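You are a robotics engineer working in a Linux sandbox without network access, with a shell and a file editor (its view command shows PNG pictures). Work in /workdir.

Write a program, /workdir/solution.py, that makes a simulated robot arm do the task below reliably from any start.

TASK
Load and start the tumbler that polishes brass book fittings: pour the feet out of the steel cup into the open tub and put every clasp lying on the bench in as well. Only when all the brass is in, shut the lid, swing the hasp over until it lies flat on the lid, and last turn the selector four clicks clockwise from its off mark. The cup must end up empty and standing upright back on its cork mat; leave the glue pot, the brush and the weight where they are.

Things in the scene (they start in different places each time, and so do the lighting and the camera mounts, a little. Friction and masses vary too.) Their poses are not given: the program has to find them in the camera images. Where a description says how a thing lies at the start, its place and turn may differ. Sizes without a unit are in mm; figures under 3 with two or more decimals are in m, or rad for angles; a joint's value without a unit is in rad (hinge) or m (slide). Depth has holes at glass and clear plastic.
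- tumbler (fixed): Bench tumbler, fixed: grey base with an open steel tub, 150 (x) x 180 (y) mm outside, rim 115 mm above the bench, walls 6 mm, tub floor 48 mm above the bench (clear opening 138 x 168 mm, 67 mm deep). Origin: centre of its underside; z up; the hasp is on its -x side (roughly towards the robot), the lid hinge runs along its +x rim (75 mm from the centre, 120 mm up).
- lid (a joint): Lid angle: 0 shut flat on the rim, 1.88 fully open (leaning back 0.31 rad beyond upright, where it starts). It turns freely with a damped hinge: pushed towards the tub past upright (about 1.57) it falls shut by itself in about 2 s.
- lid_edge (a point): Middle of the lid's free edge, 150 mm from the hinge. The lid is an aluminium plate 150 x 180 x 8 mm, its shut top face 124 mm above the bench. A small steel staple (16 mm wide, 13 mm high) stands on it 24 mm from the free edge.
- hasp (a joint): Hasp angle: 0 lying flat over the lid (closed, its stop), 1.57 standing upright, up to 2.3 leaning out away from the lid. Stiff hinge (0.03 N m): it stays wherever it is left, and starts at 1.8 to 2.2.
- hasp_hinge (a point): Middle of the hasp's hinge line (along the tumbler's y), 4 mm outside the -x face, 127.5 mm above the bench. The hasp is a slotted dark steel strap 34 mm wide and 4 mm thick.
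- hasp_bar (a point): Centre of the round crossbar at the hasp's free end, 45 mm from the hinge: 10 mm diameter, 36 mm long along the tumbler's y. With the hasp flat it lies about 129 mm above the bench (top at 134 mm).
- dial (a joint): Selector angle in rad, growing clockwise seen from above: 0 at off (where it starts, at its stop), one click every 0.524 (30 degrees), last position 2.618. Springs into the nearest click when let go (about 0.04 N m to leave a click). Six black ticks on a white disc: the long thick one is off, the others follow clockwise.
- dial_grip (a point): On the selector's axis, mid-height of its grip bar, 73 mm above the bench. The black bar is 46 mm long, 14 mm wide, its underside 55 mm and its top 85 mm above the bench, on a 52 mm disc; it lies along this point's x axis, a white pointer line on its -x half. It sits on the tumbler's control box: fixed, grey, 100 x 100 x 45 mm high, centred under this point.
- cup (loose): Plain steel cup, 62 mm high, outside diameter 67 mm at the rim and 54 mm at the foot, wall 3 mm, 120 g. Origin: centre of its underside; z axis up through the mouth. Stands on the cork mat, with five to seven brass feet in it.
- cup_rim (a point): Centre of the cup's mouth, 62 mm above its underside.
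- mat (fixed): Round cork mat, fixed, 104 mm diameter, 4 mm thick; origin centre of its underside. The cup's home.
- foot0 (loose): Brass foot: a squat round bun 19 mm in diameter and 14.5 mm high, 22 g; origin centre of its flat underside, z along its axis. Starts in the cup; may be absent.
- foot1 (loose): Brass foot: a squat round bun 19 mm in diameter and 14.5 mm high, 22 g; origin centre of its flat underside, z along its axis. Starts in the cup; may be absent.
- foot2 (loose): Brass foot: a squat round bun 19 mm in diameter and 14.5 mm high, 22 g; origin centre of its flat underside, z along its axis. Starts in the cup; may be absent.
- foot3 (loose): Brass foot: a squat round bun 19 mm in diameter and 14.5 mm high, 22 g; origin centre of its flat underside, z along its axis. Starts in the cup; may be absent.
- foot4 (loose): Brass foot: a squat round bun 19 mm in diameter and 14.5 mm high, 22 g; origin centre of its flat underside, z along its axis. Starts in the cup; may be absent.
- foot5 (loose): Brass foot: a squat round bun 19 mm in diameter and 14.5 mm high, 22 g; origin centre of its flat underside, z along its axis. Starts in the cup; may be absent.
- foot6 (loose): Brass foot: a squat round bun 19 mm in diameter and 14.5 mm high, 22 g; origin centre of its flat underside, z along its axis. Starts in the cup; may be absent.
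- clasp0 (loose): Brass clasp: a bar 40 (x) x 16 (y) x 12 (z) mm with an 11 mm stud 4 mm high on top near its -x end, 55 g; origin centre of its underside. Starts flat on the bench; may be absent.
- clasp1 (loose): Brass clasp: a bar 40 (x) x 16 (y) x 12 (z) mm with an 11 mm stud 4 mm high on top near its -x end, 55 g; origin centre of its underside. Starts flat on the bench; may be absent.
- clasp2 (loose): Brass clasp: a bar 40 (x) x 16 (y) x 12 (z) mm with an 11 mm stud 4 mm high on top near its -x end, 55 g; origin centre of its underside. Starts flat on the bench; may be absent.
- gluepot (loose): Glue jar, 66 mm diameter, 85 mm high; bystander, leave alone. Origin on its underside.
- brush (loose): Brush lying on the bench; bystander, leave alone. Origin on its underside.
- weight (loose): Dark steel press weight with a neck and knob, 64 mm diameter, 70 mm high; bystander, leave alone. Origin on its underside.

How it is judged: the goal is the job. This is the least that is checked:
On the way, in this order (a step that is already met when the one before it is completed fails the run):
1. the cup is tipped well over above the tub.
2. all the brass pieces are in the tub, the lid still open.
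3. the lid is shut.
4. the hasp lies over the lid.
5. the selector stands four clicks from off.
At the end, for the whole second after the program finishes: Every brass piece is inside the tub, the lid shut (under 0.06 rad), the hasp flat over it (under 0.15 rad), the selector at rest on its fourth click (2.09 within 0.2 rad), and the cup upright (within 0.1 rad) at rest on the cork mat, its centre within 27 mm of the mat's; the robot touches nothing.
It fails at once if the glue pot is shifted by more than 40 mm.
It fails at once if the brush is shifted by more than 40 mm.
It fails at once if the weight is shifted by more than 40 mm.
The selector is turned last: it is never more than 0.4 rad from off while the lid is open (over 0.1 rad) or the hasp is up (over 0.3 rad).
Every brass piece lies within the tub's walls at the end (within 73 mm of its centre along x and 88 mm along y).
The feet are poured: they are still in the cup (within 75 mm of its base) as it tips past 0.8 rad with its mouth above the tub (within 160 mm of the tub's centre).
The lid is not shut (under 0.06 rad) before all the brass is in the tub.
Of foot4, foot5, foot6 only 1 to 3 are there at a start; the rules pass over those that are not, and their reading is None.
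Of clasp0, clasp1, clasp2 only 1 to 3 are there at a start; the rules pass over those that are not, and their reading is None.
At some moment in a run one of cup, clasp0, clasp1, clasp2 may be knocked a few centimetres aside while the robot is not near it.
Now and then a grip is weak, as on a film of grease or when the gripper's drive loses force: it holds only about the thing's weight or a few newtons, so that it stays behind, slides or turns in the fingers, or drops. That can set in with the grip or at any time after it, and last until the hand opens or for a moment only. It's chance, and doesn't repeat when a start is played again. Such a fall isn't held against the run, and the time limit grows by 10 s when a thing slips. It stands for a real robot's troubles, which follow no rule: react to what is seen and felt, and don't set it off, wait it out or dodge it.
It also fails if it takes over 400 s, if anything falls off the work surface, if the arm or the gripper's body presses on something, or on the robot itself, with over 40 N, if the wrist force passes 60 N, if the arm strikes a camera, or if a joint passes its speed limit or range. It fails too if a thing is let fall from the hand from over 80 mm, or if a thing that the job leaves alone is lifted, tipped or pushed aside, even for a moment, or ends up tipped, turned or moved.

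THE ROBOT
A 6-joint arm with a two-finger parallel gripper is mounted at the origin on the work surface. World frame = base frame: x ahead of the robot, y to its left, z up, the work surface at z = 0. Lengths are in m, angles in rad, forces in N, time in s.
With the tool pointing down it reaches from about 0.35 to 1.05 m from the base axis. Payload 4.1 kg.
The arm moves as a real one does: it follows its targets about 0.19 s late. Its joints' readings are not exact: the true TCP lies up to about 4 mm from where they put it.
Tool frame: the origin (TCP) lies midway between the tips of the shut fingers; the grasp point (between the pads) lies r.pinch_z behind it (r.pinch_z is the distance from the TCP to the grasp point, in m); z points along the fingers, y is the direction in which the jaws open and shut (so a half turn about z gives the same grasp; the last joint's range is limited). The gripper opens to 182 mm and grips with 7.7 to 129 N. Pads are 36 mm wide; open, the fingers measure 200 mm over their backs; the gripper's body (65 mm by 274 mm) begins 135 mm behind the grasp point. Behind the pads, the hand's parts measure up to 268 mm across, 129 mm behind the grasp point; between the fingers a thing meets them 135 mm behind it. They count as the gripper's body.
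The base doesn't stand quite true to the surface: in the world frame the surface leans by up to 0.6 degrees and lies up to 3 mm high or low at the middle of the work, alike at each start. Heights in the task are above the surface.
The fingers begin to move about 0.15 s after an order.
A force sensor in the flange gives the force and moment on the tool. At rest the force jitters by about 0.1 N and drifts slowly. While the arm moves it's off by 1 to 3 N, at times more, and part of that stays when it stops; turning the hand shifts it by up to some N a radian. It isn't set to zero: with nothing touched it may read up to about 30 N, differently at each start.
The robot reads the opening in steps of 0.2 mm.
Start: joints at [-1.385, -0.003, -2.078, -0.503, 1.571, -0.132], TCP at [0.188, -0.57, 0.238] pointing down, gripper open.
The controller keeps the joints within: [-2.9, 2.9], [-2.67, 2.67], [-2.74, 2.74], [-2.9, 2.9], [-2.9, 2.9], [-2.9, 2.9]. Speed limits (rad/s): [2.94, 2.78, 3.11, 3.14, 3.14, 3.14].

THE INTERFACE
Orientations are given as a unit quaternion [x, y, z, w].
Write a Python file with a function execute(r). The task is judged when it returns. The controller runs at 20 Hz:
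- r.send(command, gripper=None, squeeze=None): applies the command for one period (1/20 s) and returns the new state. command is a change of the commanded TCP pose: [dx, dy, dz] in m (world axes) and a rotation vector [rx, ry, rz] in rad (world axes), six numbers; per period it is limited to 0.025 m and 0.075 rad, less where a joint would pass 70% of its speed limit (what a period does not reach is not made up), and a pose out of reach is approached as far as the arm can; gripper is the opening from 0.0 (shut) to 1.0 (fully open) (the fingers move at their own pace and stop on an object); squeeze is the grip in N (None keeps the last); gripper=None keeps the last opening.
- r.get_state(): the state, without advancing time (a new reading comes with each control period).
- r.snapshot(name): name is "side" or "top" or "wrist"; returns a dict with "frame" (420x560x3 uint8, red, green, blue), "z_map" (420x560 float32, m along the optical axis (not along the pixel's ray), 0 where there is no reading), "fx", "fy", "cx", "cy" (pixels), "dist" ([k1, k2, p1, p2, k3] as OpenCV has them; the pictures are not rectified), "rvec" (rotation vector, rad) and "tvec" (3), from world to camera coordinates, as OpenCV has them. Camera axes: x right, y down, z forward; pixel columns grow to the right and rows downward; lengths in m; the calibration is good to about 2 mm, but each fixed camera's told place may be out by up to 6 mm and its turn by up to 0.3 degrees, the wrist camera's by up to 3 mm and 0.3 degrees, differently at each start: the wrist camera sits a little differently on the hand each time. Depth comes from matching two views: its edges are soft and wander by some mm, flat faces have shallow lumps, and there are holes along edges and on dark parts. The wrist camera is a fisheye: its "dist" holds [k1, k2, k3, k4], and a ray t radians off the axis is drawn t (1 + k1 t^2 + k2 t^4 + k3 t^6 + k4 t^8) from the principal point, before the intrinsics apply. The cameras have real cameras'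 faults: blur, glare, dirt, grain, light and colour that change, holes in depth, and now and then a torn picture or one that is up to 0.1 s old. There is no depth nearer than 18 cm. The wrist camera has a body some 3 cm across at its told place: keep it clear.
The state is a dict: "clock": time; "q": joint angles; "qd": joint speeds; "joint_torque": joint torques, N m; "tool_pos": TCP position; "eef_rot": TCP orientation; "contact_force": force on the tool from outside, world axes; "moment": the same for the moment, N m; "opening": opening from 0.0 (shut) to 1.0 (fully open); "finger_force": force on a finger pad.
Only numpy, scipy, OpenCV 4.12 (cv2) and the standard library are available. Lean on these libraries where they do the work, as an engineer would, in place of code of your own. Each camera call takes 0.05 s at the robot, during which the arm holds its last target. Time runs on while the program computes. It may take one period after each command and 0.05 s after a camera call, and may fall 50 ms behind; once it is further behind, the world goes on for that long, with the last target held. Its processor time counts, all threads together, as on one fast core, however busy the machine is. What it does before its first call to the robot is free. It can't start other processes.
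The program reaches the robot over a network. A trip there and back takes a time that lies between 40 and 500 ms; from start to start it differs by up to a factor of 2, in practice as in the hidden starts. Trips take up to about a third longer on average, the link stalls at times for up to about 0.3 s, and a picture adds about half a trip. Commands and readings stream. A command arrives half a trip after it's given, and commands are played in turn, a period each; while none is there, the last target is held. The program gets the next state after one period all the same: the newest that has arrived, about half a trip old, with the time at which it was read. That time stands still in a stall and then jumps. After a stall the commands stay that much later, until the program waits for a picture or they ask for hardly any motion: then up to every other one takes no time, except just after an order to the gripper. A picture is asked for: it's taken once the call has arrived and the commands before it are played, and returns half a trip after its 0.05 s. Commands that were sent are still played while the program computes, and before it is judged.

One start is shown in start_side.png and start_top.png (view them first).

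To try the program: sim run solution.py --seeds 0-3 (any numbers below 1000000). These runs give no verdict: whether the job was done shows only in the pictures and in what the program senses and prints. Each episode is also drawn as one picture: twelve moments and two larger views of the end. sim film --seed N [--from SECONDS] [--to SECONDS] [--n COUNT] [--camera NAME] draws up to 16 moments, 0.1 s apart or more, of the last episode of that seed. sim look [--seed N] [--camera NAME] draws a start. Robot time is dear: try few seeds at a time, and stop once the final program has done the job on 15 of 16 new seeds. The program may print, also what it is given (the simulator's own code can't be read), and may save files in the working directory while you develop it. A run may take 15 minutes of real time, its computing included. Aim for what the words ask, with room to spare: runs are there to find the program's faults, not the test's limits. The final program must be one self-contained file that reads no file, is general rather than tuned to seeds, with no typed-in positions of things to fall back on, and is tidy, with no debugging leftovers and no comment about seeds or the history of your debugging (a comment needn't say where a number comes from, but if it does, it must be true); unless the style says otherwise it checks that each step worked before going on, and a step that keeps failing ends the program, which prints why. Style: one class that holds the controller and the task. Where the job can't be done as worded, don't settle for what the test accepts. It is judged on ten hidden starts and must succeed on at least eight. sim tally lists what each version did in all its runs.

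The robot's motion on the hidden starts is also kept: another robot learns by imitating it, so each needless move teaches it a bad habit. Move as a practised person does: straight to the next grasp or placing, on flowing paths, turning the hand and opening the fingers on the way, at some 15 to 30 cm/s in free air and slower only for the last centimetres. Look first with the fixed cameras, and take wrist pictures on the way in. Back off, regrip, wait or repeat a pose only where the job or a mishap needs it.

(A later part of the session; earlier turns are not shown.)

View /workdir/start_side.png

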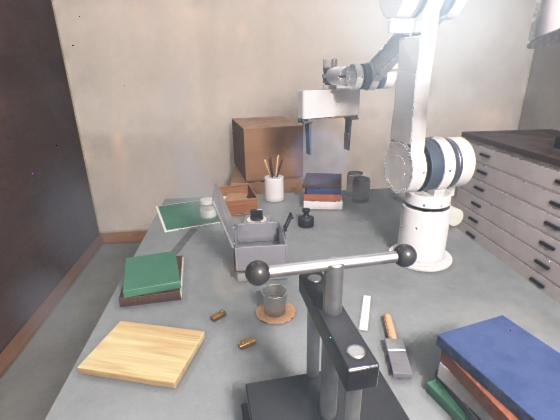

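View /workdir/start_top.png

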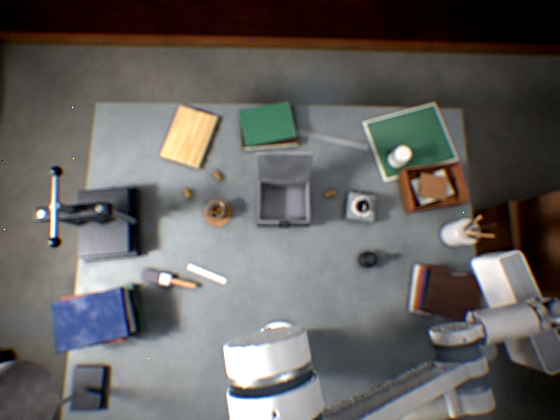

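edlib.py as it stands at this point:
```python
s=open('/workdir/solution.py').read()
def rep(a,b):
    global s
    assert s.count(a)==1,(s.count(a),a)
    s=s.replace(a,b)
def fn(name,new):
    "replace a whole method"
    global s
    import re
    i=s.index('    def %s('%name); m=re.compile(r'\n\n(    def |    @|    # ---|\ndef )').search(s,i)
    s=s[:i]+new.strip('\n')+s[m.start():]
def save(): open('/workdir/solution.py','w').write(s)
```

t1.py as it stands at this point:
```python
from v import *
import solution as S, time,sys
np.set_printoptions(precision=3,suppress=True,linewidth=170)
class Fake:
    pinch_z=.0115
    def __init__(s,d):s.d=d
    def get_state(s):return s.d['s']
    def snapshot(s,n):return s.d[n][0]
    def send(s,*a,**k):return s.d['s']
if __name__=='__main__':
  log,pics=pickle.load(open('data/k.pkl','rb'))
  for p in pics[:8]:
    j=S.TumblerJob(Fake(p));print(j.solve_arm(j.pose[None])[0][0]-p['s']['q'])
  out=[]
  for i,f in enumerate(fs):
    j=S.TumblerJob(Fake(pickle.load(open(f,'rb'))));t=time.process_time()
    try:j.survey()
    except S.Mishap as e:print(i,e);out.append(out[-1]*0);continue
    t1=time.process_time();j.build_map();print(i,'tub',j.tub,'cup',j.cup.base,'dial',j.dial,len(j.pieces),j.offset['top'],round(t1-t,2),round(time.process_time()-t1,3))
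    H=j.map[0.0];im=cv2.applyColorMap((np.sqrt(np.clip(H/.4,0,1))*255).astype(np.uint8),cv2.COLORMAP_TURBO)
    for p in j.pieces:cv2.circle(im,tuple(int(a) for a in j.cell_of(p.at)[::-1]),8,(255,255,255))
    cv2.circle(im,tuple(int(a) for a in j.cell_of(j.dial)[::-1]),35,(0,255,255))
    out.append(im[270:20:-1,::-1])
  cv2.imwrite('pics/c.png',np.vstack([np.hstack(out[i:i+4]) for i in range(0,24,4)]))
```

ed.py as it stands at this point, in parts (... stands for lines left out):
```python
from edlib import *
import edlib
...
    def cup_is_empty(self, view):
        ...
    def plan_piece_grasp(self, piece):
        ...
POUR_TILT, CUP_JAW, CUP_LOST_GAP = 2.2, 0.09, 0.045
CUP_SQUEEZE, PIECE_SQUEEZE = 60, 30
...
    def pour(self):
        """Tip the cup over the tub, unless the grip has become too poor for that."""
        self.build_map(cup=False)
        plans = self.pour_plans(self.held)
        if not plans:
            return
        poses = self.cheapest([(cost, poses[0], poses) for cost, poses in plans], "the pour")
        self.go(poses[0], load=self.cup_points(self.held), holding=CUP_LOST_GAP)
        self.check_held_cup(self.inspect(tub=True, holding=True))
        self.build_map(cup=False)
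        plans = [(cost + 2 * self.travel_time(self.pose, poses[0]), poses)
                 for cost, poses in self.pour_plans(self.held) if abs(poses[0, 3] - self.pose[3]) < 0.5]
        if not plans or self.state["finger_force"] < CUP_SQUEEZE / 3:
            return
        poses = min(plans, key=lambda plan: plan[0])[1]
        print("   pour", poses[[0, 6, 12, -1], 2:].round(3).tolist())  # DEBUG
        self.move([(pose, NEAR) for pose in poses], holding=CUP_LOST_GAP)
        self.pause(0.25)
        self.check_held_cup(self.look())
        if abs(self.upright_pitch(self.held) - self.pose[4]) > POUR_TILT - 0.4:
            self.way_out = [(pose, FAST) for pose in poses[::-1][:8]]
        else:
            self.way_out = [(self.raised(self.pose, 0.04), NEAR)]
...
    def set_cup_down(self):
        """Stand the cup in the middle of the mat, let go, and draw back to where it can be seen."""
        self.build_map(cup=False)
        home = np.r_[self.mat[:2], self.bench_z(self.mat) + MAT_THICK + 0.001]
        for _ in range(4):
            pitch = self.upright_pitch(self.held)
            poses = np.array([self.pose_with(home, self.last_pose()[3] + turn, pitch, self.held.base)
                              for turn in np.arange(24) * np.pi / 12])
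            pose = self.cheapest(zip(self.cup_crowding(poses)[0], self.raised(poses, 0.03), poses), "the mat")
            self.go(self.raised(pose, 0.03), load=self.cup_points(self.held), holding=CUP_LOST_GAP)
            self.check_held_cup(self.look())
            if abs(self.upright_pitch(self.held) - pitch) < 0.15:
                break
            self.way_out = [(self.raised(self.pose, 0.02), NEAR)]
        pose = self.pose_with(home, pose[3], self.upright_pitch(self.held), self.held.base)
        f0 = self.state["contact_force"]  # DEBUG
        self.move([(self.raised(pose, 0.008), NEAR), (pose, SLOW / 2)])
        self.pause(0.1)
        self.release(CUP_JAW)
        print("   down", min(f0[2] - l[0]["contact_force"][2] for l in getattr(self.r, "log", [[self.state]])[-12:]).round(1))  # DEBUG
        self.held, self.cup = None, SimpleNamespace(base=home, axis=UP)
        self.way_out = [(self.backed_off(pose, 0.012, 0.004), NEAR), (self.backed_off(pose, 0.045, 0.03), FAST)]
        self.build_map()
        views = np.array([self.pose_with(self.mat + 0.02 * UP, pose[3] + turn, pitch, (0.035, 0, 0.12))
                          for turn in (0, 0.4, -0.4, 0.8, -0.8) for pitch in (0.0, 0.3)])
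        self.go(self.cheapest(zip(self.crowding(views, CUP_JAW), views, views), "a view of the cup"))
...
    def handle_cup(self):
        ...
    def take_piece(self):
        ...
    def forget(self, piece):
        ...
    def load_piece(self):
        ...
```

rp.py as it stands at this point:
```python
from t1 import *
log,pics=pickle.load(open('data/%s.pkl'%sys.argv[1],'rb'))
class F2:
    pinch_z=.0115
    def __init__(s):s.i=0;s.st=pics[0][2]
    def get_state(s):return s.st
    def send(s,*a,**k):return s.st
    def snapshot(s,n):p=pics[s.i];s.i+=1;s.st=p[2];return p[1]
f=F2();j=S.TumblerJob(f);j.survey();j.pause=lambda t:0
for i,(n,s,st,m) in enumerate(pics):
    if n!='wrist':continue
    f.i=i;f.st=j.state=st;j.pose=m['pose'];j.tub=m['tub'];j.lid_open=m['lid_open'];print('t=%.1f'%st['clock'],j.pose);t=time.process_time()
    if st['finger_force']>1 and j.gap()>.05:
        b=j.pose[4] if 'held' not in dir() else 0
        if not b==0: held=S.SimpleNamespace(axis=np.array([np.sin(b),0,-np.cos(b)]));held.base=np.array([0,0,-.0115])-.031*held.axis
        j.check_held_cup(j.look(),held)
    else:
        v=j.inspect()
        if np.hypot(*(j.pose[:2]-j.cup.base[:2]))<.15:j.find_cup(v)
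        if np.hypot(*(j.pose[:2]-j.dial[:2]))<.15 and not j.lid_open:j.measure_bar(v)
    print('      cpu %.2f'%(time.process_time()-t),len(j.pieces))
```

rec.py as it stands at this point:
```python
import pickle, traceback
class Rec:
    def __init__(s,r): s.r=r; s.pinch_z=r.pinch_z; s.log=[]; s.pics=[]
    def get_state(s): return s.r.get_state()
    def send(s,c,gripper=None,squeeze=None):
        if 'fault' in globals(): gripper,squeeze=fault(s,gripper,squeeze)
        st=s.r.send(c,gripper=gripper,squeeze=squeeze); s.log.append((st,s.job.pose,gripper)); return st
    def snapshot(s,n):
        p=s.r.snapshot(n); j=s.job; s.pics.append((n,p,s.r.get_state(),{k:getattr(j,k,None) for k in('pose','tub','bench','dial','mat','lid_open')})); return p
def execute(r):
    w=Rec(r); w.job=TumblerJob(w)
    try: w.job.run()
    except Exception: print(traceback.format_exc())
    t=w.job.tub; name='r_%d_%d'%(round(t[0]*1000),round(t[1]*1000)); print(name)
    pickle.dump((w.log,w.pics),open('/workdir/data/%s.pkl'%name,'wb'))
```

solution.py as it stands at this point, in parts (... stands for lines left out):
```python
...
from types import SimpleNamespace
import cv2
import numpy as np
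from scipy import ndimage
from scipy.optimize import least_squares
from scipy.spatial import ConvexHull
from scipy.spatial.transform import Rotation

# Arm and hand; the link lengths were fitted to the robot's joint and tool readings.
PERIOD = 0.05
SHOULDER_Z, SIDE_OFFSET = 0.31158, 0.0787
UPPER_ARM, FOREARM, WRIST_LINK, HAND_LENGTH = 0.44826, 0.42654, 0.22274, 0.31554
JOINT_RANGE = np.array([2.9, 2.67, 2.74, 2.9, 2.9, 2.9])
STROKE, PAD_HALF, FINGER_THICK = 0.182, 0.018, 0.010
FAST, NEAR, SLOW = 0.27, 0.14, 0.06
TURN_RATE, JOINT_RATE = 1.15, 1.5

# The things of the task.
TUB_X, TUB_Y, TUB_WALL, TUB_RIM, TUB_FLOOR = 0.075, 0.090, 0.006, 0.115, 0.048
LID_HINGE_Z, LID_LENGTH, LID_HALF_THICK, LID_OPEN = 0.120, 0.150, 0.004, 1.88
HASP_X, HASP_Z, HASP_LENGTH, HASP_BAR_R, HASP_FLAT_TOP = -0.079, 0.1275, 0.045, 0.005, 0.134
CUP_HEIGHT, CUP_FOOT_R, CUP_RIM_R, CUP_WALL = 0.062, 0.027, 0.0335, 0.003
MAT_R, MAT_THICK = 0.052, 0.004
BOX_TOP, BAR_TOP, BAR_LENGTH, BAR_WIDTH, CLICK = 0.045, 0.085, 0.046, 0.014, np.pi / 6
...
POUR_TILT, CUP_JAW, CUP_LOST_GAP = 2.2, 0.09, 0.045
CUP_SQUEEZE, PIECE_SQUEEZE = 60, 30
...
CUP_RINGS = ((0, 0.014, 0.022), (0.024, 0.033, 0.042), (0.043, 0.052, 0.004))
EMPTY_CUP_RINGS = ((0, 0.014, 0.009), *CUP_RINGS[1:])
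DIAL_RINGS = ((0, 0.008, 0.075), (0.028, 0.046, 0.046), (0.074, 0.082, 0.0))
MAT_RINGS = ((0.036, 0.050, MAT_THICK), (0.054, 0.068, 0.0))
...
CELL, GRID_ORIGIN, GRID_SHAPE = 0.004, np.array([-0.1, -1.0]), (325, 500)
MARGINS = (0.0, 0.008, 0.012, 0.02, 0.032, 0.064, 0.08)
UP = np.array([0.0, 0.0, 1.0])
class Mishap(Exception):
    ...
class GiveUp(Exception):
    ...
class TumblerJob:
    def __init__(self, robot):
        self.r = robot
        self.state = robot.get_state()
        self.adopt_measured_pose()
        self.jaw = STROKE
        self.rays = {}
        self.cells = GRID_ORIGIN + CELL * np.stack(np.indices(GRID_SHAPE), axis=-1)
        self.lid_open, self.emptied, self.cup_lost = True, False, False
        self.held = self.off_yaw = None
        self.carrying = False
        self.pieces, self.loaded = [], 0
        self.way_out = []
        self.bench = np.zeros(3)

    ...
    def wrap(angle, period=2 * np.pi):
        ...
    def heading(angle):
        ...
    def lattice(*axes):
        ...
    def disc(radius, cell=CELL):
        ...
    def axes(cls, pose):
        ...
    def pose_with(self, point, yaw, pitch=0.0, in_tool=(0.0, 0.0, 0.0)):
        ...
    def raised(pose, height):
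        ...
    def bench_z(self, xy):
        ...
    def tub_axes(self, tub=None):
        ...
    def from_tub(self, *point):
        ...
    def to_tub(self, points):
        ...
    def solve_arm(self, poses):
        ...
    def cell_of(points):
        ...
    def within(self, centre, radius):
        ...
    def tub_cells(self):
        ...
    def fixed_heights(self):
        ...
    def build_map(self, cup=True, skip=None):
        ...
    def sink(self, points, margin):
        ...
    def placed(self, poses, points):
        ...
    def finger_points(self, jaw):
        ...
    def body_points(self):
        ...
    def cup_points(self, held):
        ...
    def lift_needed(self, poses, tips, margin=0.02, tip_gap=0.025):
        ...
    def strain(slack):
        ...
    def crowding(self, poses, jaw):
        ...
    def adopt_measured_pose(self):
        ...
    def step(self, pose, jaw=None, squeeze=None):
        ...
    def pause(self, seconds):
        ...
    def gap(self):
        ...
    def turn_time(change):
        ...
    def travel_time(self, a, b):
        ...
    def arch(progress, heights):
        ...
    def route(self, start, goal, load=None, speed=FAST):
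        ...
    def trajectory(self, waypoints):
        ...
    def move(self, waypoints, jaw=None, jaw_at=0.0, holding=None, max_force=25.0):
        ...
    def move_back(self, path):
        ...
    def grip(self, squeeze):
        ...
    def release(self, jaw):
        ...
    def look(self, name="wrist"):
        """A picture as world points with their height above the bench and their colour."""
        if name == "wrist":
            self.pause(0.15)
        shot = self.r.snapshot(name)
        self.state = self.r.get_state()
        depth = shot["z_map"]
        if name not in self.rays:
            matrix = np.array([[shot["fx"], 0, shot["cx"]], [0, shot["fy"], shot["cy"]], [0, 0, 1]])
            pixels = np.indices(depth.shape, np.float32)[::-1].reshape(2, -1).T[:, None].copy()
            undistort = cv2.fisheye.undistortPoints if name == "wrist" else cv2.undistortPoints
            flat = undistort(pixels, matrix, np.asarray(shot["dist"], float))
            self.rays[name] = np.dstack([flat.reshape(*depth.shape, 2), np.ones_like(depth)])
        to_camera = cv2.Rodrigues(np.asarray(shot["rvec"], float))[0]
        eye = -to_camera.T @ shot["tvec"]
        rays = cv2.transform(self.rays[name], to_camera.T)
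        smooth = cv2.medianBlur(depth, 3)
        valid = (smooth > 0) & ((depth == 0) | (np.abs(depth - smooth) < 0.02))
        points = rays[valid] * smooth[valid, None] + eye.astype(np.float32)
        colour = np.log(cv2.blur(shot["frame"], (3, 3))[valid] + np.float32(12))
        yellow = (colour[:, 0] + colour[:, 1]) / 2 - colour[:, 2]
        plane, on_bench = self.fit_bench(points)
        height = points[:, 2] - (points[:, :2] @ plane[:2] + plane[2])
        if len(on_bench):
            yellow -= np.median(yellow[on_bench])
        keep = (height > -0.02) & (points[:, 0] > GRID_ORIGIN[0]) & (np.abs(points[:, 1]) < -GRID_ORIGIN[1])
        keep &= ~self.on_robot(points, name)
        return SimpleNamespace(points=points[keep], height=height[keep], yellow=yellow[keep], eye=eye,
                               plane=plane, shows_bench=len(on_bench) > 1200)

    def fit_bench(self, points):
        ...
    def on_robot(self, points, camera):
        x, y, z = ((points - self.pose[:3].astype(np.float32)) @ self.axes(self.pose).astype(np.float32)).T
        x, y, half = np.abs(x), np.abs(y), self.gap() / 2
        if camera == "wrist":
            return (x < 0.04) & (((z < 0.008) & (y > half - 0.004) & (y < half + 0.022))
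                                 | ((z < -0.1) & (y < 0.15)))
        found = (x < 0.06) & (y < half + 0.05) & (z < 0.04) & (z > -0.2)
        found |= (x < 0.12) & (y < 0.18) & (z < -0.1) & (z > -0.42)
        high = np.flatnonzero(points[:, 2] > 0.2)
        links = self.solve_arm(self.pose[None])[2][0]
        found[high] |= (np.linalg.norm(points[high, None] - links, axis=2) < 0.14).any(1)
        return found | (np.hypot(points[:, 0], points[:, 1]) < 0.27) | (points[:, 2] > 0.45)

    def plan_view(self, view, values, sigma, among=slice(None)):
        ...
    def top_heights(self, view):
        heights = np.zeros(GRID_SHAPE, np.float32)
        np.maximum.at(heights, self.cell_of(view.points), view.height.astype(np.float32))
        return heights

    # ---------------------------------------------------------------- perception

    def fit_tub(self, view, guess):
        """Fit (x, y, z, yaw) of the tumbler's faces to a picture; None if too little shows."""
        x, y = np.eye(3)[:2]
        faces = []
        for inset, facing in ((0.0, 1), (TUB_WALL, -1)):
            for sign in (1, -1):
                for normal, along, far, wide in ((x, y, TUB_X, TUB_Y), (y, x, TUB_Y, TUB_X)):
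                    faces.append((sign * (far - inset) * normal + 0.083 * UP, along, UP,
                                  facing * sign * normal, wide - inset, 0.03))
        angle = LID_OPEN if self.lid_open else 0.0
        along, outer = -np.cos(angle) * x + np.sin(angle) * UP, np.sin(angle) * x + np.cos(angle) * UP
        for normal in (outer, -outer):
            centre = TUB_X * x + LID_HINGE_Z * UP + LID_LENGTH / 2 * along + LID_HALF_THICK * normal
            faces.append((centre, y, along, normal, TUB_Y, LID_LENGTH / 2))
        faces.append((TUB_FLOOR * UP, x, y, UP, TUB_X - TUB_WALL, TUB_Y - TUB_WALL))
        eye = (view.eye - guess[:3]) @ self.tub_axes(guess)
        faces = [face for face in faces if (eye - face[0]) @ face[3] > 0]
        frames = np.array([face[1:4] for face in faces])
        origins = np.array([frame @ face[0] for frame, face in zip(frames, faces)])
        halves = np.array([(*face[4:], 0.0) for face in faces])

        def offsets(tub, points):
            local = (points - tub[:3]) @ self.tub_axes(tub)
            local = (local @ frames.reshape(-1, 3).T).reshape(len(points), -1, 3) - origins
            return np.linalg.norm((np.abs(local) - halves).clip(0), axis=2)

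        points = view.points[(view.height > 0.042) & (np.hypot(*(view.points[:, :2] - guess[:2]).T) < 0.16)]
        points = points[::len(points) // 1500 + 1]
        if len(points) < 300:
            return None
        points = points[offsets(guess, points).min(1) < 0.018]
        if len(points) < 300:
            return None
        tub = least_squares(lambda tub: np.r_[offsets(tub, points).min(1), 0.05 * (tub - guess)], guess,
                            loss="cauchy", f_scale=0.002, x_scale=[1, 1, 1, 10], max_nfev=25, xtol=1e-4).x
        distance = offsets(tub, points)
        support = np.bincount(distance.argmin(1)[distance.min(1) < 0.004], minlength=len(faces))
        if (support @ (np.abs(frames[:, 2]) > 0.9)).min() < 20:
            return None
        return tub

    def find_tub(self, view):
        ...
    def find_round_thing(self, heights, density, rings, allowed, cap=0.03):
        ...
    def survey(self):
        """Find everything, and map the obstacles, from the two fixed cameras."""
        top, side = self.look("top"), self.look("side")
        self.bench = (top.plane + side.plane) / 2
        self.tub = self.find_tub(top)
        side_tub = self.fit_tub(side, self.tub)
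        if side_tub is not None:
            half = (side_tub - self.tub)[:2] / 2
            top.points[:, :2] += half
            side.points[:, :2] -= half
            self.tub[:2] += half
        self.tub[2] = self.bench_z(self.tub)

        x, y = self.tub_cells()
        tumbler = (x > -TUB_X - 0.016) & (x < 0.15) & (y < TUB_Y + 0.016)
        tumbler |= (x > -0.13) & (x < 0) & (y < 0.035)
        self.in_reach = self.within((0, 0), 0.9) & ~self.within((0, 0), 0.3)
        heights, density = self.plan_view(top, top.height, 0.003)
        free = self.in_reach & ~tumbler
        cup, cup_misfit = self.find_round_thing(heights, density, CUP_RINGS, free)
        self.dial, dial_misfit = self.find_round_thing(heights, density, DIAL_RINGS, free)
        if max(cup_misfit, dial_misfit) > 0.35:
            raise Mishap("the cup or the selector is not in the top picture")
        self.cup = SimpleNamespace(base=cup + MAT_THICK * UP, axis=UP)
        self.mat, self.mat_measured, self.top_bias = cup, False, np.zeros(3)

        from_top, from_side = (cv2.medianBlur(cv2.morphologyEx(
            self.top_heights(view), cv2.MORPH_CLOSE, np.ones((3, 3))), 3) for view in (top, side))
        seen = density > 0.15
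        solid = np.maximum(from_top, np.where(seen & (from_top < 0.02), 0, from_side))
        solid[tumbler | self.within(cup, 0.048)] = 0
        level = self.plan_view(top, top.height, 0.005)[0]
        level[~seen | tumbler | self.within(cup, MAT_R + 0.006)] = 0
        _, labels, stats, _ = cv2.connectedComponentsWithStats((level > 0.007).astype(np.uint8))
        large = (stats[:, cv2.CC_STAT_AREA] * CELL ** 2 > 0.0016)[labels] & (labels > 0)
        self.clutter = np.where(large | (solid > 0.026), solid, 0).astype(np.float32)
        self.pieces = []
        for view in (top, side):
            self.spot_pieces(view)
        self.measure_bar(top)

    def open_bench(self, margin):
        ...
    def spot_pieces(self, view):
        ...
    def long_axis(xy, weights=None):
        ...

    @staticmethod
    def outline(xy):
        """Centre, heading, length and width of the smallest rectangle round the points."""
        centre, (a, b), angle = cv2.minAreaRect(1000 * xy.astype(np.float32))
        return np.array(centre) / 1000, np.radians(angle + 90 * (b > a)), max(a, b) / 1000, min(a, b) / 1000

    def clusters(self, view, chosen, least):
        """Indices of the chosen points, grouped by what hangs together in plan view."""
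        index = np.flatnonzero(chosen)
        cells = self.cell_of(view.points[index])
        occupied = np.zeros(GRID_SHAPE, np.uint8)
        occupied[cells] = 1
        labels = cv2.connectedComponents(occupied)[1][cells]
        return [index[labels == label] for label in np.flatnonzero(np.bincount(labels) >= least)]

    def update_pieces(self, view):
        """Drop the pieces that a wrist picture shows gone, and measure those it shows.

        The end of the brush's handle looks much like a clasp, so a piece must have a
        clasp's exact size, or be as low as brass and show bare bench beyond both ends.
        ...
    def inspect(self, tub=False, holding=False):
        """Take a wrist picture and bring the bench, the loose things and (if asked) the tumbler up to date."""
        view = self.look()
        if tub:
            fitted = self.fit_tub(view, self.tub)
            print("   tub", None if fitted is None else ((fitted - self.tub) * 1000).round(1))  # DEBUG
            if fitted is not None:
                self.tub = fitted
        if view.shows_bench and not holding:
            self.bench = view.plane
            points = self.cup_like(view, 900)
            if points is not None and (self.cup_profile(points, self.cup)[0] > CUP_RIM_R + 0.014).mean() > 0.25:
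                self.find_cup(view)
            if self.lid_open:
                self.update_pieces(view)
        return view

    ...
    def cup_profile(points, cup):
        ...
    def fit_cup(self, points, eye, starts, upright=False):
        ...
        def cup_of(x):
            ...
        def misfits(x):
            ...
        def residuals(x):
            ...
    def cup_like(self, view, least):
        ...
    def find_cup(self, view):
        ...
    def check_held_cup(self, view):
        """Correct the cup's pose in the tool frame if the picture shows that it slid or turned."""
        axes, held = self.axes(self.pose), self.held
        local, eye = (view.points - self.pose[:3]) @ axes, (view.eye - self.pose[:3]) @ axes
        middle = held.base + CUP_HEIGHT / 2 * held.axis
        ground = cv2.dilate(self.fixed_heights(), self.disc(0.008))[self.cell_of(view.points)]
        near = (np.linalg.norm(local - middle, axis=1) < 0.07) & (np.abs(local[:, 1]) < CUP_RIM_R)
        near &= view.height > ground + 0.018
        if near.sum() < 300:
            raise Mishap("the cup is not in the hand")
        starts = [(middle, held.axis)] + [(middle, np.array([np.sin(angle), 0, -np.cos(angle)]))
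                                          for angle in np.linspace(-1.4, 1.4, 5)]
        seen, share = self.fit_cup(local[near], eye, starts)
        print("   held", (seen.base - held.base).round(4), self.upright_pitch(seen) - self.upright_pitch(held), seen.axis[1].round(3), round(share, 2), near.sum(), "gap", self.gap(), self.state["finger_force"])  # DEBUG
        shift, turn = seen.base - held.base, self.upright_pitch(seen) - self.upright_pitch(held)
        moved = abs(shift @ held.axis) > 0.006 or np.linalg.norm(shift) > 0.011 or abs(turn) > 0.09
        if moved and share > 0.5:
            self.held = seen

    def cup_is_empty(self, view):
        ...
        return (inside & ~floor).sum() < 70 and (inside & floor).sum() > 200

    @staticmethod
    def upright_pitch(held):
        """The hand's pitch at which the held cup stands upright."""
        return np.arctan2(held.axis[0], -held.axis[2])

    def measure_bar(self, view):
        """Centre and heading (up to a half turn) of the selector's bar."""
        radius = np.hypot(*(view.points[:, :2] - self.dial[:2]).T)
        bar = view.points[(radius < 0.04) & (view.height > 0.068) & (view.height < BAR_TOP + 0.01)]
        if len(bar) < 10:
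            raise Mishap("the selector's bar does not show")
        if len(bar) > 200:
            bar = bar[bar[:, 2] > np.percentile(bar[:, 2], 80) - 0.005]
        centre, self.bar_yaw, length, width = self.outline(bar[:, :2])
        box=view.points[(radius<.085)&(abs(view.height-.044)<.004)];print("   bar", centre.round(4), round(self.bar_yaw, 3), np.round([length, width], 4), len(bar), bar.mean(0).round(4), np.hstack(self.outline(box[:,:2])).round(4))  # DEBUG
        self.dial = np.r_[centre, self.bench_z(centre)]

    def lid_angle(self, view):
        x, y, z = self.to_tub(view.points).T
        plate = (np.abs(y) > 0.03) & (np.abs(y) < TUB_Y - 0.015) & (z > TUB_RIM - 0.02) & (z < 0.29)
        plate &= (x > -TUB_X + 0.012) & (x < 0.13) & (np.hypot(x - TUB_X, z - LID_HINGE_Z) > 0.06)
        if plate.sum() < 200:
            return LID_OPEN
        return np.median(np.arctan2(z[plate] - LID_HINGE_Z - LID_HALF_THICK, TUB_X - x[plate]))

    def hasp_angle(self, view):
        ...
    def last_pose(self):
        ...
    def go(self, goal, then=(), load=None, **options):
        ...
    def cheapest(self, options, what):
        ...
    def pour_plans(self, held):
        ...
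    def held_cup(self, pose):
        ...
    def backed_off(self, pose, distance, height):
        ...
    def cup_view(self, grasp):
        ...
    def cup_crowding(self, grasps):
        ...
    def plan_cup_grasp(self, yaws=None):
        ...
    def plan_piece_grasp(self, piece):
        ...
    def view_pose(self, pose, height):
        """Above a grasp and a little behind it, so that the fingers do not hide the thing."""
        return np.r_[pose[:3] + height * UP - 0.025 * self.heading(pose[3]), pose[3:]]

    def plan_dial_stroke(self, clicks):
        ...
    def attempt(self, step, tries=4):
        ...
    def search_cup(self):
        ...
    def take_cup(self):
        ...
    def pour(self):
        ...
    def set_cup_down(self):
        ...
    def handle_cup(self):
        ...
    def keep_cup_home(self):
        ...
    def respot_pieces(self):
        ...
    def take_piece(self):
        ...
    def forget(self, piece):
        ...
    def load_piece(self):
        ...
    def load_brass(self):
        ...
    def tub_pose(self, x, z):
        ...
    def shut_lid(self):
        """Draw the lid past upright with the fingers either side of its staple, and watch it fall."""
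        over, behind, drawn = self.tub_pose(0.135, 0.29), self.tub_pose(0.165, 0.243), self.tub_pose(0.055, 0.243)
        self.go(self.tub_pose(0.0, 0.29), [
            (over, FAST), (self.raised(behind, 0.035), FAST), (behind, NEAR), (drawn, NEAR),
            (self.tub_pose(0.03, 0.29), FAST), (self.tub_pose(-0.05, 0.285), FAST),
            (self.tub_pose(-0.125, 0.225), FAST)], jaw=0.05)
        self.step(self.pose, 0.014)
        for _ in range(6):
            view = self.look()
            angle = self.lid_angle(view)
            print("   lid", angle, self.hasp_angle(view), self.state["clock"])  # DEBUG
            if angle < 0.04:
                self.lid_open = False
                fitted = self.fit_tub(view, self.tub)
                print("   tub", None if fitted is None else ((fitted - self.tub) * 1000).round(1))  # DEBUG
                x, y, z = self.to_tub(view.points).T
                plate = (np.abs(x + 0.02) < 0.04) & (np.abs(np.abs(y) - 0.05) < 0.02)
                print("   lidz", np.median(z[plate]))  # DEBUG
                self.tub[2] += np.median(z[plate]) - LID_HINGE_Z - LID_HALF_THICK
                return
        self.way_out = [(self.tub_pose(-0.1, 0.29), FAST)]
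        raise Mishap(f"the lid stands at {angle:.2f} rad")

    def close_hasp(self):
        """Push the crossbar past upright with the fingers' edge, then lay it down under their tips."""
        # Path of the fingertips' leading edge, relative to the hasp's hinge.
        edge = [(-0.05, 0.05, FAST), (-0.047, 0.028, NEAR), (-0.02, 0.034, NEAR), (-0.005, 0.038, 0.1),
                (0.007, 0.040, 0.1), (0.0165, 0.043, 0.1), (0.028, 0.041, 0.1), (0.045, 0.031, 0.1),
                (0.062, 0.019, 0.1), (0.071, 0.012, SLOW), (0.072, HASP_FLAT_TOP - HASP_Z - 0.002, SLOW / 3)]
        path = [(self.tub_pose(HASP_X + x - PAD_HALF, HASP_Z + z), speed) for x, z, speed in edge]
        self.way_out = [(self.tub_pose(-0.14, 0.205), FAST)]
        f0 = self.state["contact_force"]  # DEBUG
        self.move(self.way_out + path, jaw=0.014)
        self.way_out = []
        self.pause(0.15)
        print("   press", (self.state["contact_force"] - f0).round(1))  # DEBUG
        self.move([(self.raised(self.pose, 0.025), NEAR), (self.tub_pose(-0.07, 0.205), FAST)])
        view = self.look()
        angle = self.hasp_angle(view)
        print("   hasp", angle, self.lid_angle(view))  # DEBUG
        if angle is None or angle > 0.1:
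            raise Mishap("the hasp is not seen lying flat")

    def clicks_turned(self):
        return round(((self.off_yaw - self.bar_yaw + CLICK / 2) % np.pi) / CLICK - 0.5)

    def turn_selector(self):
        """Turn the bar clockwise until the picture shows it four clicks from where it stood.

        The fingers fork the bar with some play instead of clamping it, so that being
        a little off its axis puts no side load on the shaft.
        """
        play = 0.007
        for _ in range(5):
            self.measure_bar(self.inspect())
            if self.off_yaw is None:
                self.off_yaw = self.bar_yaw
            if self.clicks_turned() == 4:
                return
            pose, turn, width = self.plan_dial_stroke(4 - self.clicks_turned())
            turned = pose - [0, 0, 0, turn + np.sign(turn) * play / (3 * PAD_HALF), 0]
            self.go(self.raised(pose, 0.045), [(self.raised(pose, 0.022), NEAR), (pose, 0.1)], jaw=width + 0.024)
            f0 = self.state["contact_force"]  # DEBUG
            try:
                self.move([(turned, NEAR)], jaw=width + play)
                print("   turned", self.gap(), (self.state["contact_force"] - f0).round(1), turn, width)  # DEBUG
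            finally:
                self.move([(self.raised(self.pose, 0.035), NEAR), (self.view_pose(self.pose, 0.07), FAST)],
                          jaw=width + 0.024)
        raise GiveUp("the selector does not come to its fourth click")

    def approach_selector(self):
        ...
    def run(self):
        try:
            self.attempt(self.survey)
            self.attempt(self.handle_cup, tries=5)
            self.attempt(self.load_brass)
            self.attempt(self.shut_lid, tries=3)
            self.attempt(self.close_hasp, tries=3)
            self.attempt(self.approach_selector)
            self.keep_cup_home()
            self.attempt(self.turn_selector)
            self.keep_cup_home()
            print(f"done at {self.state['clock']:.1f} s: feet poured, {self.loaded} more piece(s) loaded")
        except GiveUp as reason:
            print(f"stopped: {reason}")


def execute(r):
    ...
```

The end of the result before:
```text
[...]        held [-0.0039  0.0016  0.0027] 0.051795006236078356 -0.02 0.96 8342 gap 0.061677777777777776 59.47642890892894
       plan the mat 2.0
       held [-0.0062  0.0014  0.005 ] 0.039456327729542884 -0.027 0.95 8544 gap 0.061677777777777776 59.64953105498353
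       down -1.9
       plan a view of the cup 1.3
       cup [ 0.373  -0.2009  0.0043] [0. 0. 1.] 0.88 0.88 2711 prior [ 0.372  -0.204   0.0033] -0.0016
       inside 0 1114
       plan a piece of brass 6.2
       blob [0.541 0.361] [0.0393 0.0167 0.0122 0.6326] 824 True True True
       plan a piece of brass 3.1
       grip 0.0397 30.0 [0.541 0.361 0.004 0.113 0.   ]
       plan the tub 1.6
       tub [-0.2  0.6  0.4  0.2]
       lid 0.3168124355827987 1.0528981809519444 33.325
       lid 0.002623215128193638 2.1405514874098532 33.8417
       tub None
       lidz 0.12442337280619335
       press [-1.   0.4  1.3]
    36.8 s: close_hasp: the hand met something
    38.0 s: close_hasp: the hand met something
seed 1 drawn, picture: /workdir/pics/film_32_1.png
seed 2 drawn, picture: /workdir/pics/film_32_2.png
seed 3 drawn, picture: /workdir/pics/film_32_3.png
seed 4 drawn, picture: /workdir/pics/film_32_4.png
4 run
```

```bash
cd /workdir; ls data | grep r_; sim film --seed 4 --from 33.5 --to 38.6 --n 12 --camera wrist; sim film --seed 2 --from 32 --to 35.7 --n 8 --camera side
```

View /workdir/pics/film_32_2.png

View /workdir/pics/film_32_4.png

```text
r_522_-102.pkl
r_599_-49.pkl
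r_600_-47.pkl
picture: /workdir/pics/part_1_4.png
picture: /workdir/pics/part_2_2.png
```

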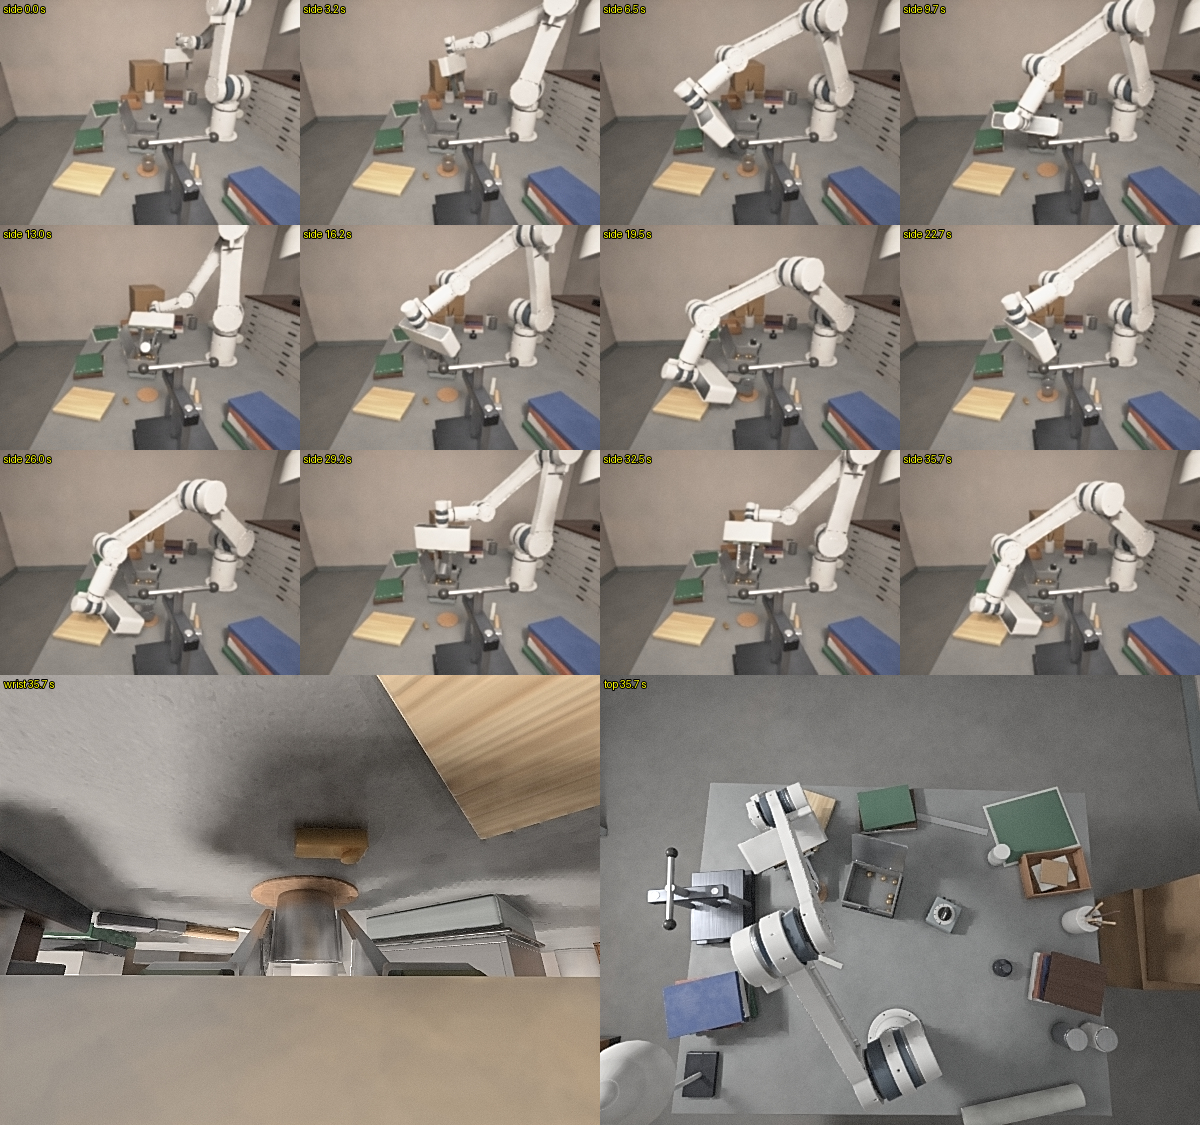

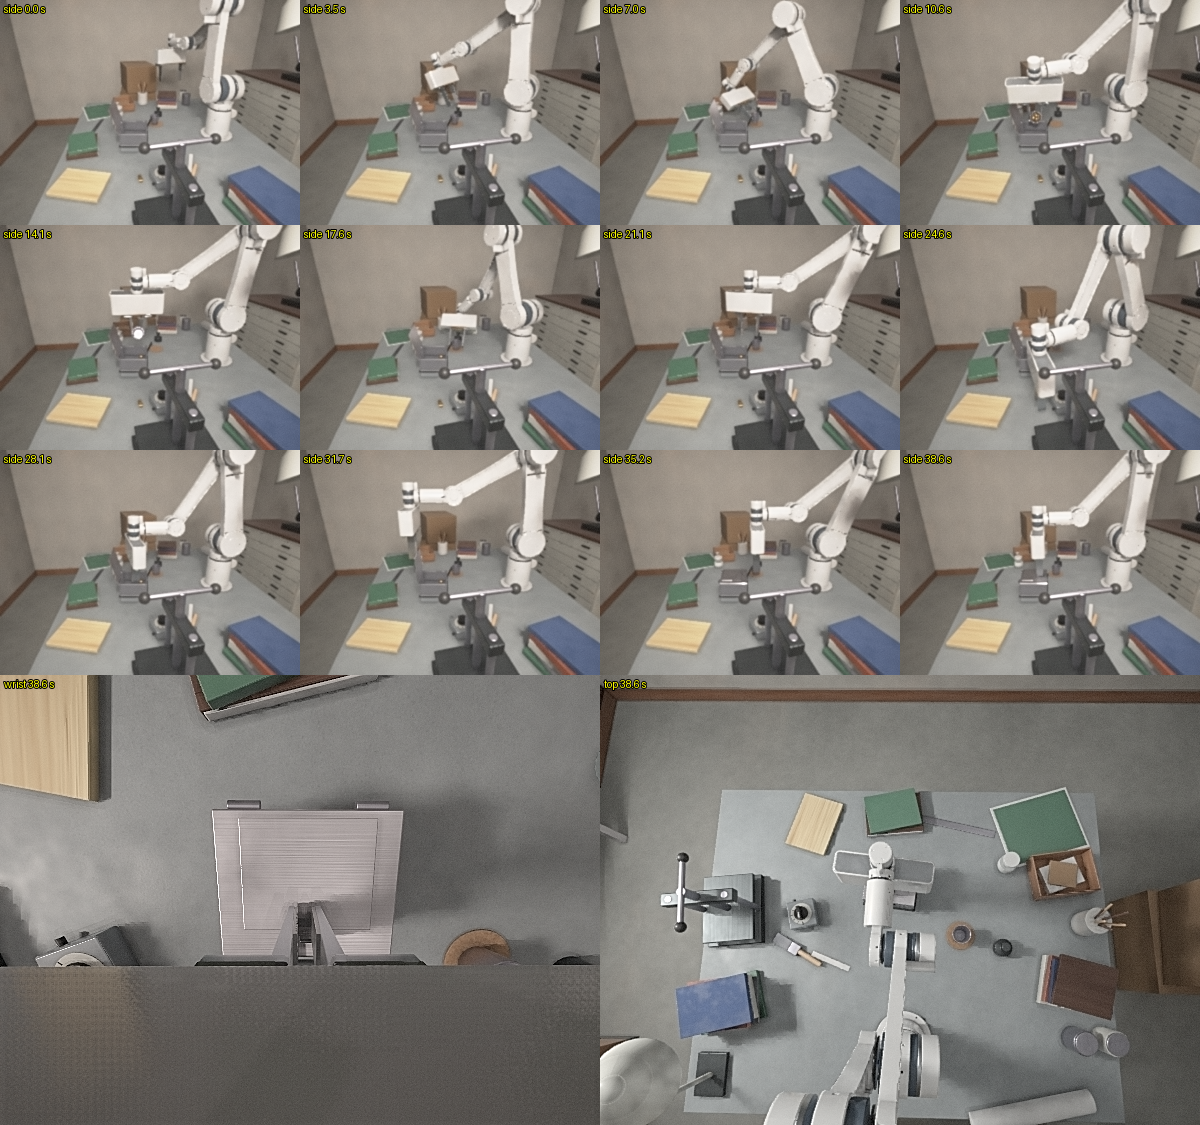

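```bash
cd /workdir; cat > ed.py <<'E'
from edlib import *
import edlib
rep("""        points = rays[valid] * smooth[valid, None] + eye.astype(np.float32)
""","""        if name == "wrist":
            eye -= self.axes(self.pose) @ self.camera_error
        points = rays[valid] * smooth[valid, None] + eye.astype(np.float32)
""")
rep("""        keep &= ~self.on_robot(points, name)
        return SimpleNamespace(points=points[keep],""","""        robot = np.zeros(depth.shape, np.uint8)
        robot[valid] = self.on_robot(points, name)
        own = points[robot[valid] > 0]
        keep &= cv2.dilate(robot, np.ones((7, 7)))[valid] == 0
        return SimpleNamespace(points=points[keep], own=own,""")
rep("height=height[keep], yellow=yellow[keep], eye=eye,\n                               plane","height=height[keep], yellow=yellow[keep],\n                               eye=eye, plane")
rep("""            return (x < 0.04) & (((z < 0.008) & (y > half - 0.004) & (y < half + 0.022))
                                 | ((z < -0.1) & (y < 0.15)))""","""            fingers = (x < PAD_HALF + 0.006) & (z < 0.004) & (y > half - 0.004) & (y < half + 0.018)
            return fingers | ((x < 0.04) & (z < -0.1) & (y < 0.15))""")
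rep("        self.bench = np.zeros(3)\n","        self.bench, self.camera_error = np.zeros(3), np.zeros(3)\n")
rep("    def fit_tub(self","""    def calibrate_wrist_camera(self):
        \"\"\"Measure how far the camera sits from its told place by where it sees the open fingers.\"\"\"
        local = (self.look().own - self.state["tool_pos"]) @ self.axes(self.pose)
        seen = []
        for sign in (1, -1):
            x, y, z = local[(local[:, 1] * sign > 0) & (local[:, 2] > -0.05)].T
            pad = (np.abs(x) < 0.01) & (z < -0.008)
            if pad.sum() < 50:
                return
            behind = (y - np.median(y[pad])) * sign
            edge = (z < -0.008) & (behind > 0.002) & (behind < 0.007) & (x > 0.008)
            face = (np.abs(behind) < 0.0015) & (np.abs(x) < 0.014)
            if edge.sum() < 10:
                return
            seen.append([np.median(x[edge]), np.median(y[pad]), np.percentile(z[face], 97)])
        self.camera_error = (np.mean(seen, axis=0) - FINGERS_SEEN).clip(-0.004, 0.004)
        print("   camera", (self.camera_error * 1000).round(1))  # DEBUG

    def fit_tub(self""")
rep("FAST, NEAR,","""# Where the fingers' front edge, middle and tip show in the wrist camera's soft depth, on average.
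FINGERS_SEEN = np.array([0.0173, 0.0, -0.0057])
FAST, NEAR,""")
rep("""            self.attempt(self.survey)
""","""            self.attempt(self.survey)
            self.calibrate_wrist_camera()
""")
rep("""        if name == "wrist":
            self.pause(0.15)
        shot = self.r.snapshot(name)
        self.state = self.r.get_state()
""","""        if name == "wrist":
            self.pause(0.15)
        shot = self.r.snapshot(name)
        self.state = self.r.get_state()
        self.free_force = self.state["contact_force"]
""")
fn('move','''
    def move(self, waypoints, jaw=None, jaw_at=0.0, holding=None):
        """Follow the waypoints, setting the jaws on the way; stop on a bump or if the load is lost."""
        path = self.trajectory(waypoints)
        for i, pose in enumerate(path):
            velocity = pose - self.pose
            self.step(pose, jaw if i == int(jaw_at * len(path)) else None)
            force = self.state["contact_force"] - self.free_force
            if i > 4 and np.linalg.norm(force) > 25 and force @ (pose - path[max(i - 12, 0)])[:3] <= 0:
                for earlier in path[:i][::-1][:16]:
                    self.step(earlier)
                raise Mishap("the hand met something")
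            if holding is not None and self.gap() < holding:
                for share in (0.8, 0.55, 0.3, 0.1):
                    self.step(self.pose + share * velocity)
                raise Mishap("the load slipped out of the fingers")
''')
fn('move_back','''
    def touch_down(self, depth):
        """Creep down until something pushes back; slowly, as the arm is stiff and its readings late."""
        start, forces = self.pose[2], []
        while start - self.pose[2] < depth:
            self.step(self.raised(self.pose, -0.003 * PERIOD))
            forces.append(self.state["contact_force"][2] - self.free_force[2])
            if forces[-1] > 4:
                break
        print("   touch", round((start - self.pose[2]) * 1000, 1), np.round(forces[::3], 1))  # DEBUG
''')
fn('clusters','''
    def clusters(self, view, chosen, least):
        """Indices of the chosen points, grouped by what hangs together in plan view; strays are left out."""
        index = np.flatnonzero(chosen)
        cells = np.ravel_multi_index(self.cell_of(view.points[index]), GRID_SHAPE)
        counts = np.bincount(cells, minlength=np.prod(GRID_SHAPE)).reshape(GRID_SHAPE)
        labels = cv2.connectedComponents((counts >= view.per_cell).astype(np.uint8))[1].ravel()[cells]
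        return [index[labels == label] for label in np.flatnonzero(np.bincount(labels) >= least) if label]
''')
rep("shows_bench=len(on_bench) > 1200)","shows_bench=len(on_bench) > 1200,\n                               per_cell=3 if name == \"wrist\" else 1)")
rep("""        moved = abs(shift @ held.axis) > 0.006 or np.linalg.norm(shift) > 0.011 or abs(turn) > 0.09
        if moved and share > 0.5:
            self.held = seen
""","""        if share > 0.5 and (shift @ held.axis < -0.005 or np.linalg.norm(shift) > 0.012 or abs(turn) > 0.06):
            # The cup turns about the pads or slides down, never up: do not let noise shorten it.
            pads = held.base + 0.05 * held.axis
            seen.base -= max(0.05 - (pads - seen.base) @ seen.axis, 0) * seen.axis
            self.held = seen
""")
rep("home = np.r_[self.mat[:2], self.bench_z(self.mat) + MAT_THICK + 0.001]","home = np.r_[self.mat[:2], self.bench_z(self.mat) + MAT_THICK + 0.0025]")
rep("self.check_held_cup(self.inspect(tub=True, holding=True))","self.check_held_cup(self.inspect(tub=True, holding=True))")
rep("""        print("   down", min(f0[2] - l[0]["contact_force"][2] for l in getattr(self.r, "log", [[self.state]])[-12:]).round(1))  # DEBUG
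""","""        print("   down", max(-f0[2] + l[0]["contact_force"][2] for l in getattr(self.r, "log", [[self.state]])[-12:]).round(1))  # DEBUG
""")
fn('measure_bar','''
    def measure_bar(self, view):
        """Centre and heading (up to a half turn) of the selector's bar; True if it shows at its true size."""
        near = np.hypot(*(view.points[:, :2] - self.dial[:2]).T) < 0.04
        groups = self.clusters(view, near & (view.height > 0.068) & (view.height < BAR_TOP + 0.01), 10)
        if not groups:
            return False
        bar = view.points[max(groups, key=len)]
        if len(bar) > 200:
            bar = bar[bar[:, 2] > np.percentile(bar[:, 2], 80) - 0.005]
        centre, yaw, length, width = self.outline(bar[:, :2])
        print("   bar", centre.round(4), round(yaw, 3), np.round([length, width], 4), len(bar))  # DEBUG
        self.dial, self.bar_yaw = np.r_[centre, self.bench_z(centre)], yaw
        return abs(length - BAR_LENGTH) < 0.005 and abs(width - BAR_WIDTH) < 0.005
''')
rep("""        self.measure_bar(top)
""","""        self.bar_yaw = self.tub[3]
        self.measure_bar(top)
""")
rep("""            self.measure_bar(self.inspect())
            if self.off_yaw""","""            if not self.measure_bar(self.inspect()):
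                self.approach_selector()
                raise Mishap("the selector's bar does not show clearly")
            if self.off_yaw""")
rep("height * UP - 0.025 * self.heading(pose[3])","height * UP - 0.035 * self.heading(pose[3])")
fn('close_hasp','''
    def close_hasp(self):
        """Push the crossbar past upright with the fingers' edge, then lay it down under their tips."""
        # Path of the fingertips' leading edge, relative to the hasp's hinge.
        edge = [(-0.05, 0.05, FAST), (-0.047, 0.028, NEAR), (-0.02, 0.034, NEAR), (-0.005, 0.038, 0.1),
                (0.007, 0.040, 0.1), (0.0165, 0.043, 0.1), (0.028, 0.041, 0.1), (0.045, 0.031, 0.1),
                (0.062, 0.019, 0.1), (0.071, 0.013, SLOW), (0.072, HASP_FLAT_TOP - HASP_Z + 0.001, SLOW)]
        path = [(self.tub_pose(HASP_X + x - PAD_HALF, HASP_Z + z), speed) for x, z, speed in edge]
        try:
            self.move([(self.tub_pose(-0.14, 0.205), FAST)] + path, jaw=0.014)
            self.touch_down(0.003)
        finally:
            self.move([(self.raised(self.pose, 0.03), NEAR), (self.tub_pose(-0.075, 0.21), FAST)])
        print("   press", max(l[0]["contact_force"][2] - self.free_force[2] for l in getattr(self.r, "log", [[self.state]])[-40:]).round(1))  # DEBUG
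        view = self.look()
        angle = self.hasp_angle(view)
        print("   hasp", angle, self.lid_angle(view))  # DEBUG
        if angle is None or angle > 0.1:
            raise Mishap("the hasp is not seen lying flat")
''')
rep("""                fitted = self.fit_tub(view, self.tub)
                print("   tub", None if fitted is None else ((fitted - self.tub) * 1000).round(1))  # DEBUG
                x, y, z""","""                x, y, z""")
save()
E
python3 ed.py
sed -i 's/    except Exception: print/    except BaseException: print/' rec.py
cat > t4.py <<'E'
from t1 import *
import io,contextlib
A=[]
for f in fs:
    j=S.TumblerJob(Fake(pickle.load(open(f,'rb'))))
    with contextlib.redirect_stdout(io.StringIO()):
        j.survey();j.calibrate_wrist_camera();v=j.look()
    b=v.plane@[.25,-.5,1];A.append(np.r_[j.camera_error,b,b-j.camera_error[2]]*1000)
A=np.array(A);print(A,A.mean(0),A.std(0))
E
python3 t4.py; python3 rp.py r_599_-49 | grep -v cpu| tail -42
```

```text
[[-1.858  0.004  2.25  -0.058 -2.308]
 [-0.721 -2.471 -0.132 -0.803 -0.671]
 [ 0.368 -0.594 -1.255 -0.48   0.776]
 [-1.046  0.331 -0.083  1.53   1.613]
 [ 2.485  0.169  1.78   0.788 -0.991]
 [ 1.125 -0.496  2.648  0.233 -2.415]
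 [ 0.164  0.249 -1.03   0.725  1.756]
 [ 0.022 -1.296  0.074  0.157  0.082]
 [-0.143 -0.047  0.232 -0.073 -0.305]
 [-0.624  0.029 -2.097 -0.924  1.174]
 [ 0.926  0.62  -0.646  0.837  1.483]
 [-1.329 -2.508  2.361  0.075 -2.286]
 [-0.251 -1.373 -0.791 -0.439  0.352]
 [-2.052  0.851  1.597 -0.734 -2.331]
 [ 1.413 -0.817 -1.512  0.875  2.388]
 [ 0.48   1.111 -0.299 -0.614 -0.315]
 [-0.693 -0.015 -0.15  -0.137  0.013]
 [ 0.569 -3.322 -1.426  1.466  2.892]
 [-1.258 -0.673 -1.476 -0.819  0.657]
 [ 1.933 -0.905 -0.617 -0.272  0.345]
 [-1.415  0.006 -0.059 -0.722 -0.663]
 [-0.098 -1.972  0.969  0.299 -0.67 ]
 [ 0.425 -0.514 -1.684  0.59   2.273]
 [ 1.309 -0.152 -0.016 -0.129 -0.112]] [-0.011 -0.574 -0.057  0.057  0.114] [1.159 1.087 1.326 0.698 1.497]
   bar [ 0.38 -0.27] 0.026 [0.043 0.021] 58
t=5.8 [ 0.593  0.256  0.127 -1.833  0.75 ]
   blob [0.558 0.208] [0.025 0.016 0.022 0.632] 197 False False False
   cup [0.569 0.205 0.01 ] [0. 0. 1.] 0.73 0.73 4069 prior [0.58  0.208 0.003] 0.0032
   mat [0.576 0.208 0.003] 0.19754216
t=6.5 [ 0.593  0.256  0.127 -1.833  0.75 ]
   blob [0.561 0.21 ] [0.025 0.012 0.022 0.599] 143 False False False
   cup [0.569 0.205 0.009] [0. 0. 1.] 0.76 0.76 4065 prior [0.569 0.205 0.007] 0.0031
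t=7.9 [ 0.582  0.254  0.132 -1.833  0.75 ]
   blob [0.56  0.209] [0.025 0.013 0.022 0.625] 137 False False False
   cup [0.569 0.205 0.009] [0. 0. 1.] 0.77 0.77 3979 prior [0.569 0.205 0.007] 0.0032
t=8.6 [ 0.582  0.254  0.132 -1.833  0.75 ]
   blob [0.557 0.206] [0.024 0.014 0.022 0.629] 132 False False False
   cup [0.569 0.205 0.01 ] [0. 0. 1.] 0.72 0.72 3990 prior [0.569 0.205 0.007] 0.0033
t=10.0 [ 0.582  0.254  0.132 -1.833  0.75 ]
   blob [0.558 0.208] [0.025 0.013 0.022 0.633] 164 False False False
   cup [0.569 0.205 0.01 ] [0. 0. 1.] 0.74 0.74 3991 prior [0.569 0.205 0.007] 0.0033
t=10.7 [ 0.582  0.254  0.132 -1.833  0.75 ]
   blob [0.558 0.207] [0.026 0.013 0.022 0.619] 137 False False False
   cup [0.569 0.205 0.01 ] [0. 0. 1.] 0.76 0.76 4032 prior [0.569 0.205 0.007] 0.0032
t=11.5 [ 0.582  0.254  0.132 -1.833  0.75 ]
   blob [0.559 0.208] [0.029 0.014 0.022 0.615] 135 False False False
   cup [0.569 0.205 0.009] [0. 0. 1.] 0.74 0.74 3953 prior [0.569 0.205 0.007] 0.0033
t=12.9 [ 0.582  0.253  0.132 -1.833  0.75 ]
   blob [0.558 0.208] [0.025 0.013 0.022 0.613] 152 False False False
   cup [0.569 0.205 0.01 ] [0. 0. 1.] 0.74 0.74 4013 prior [0.569 0.205 0.007] 0.0032
t=17.1 [ 0.613  0.026  0.152 -1.849  0.75 ]
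Traceback (most recent call last):
  File "/workdir/rp.py", line 16, in <module>
    j.check_held_cup(j.look(),held)
    ~~~~~~~~~~~~~~~~^^^^^^^^^^^^^^^
TypeError: TumblerJob.check_held_cup() takes 2 positional arguments but 3 were given
```

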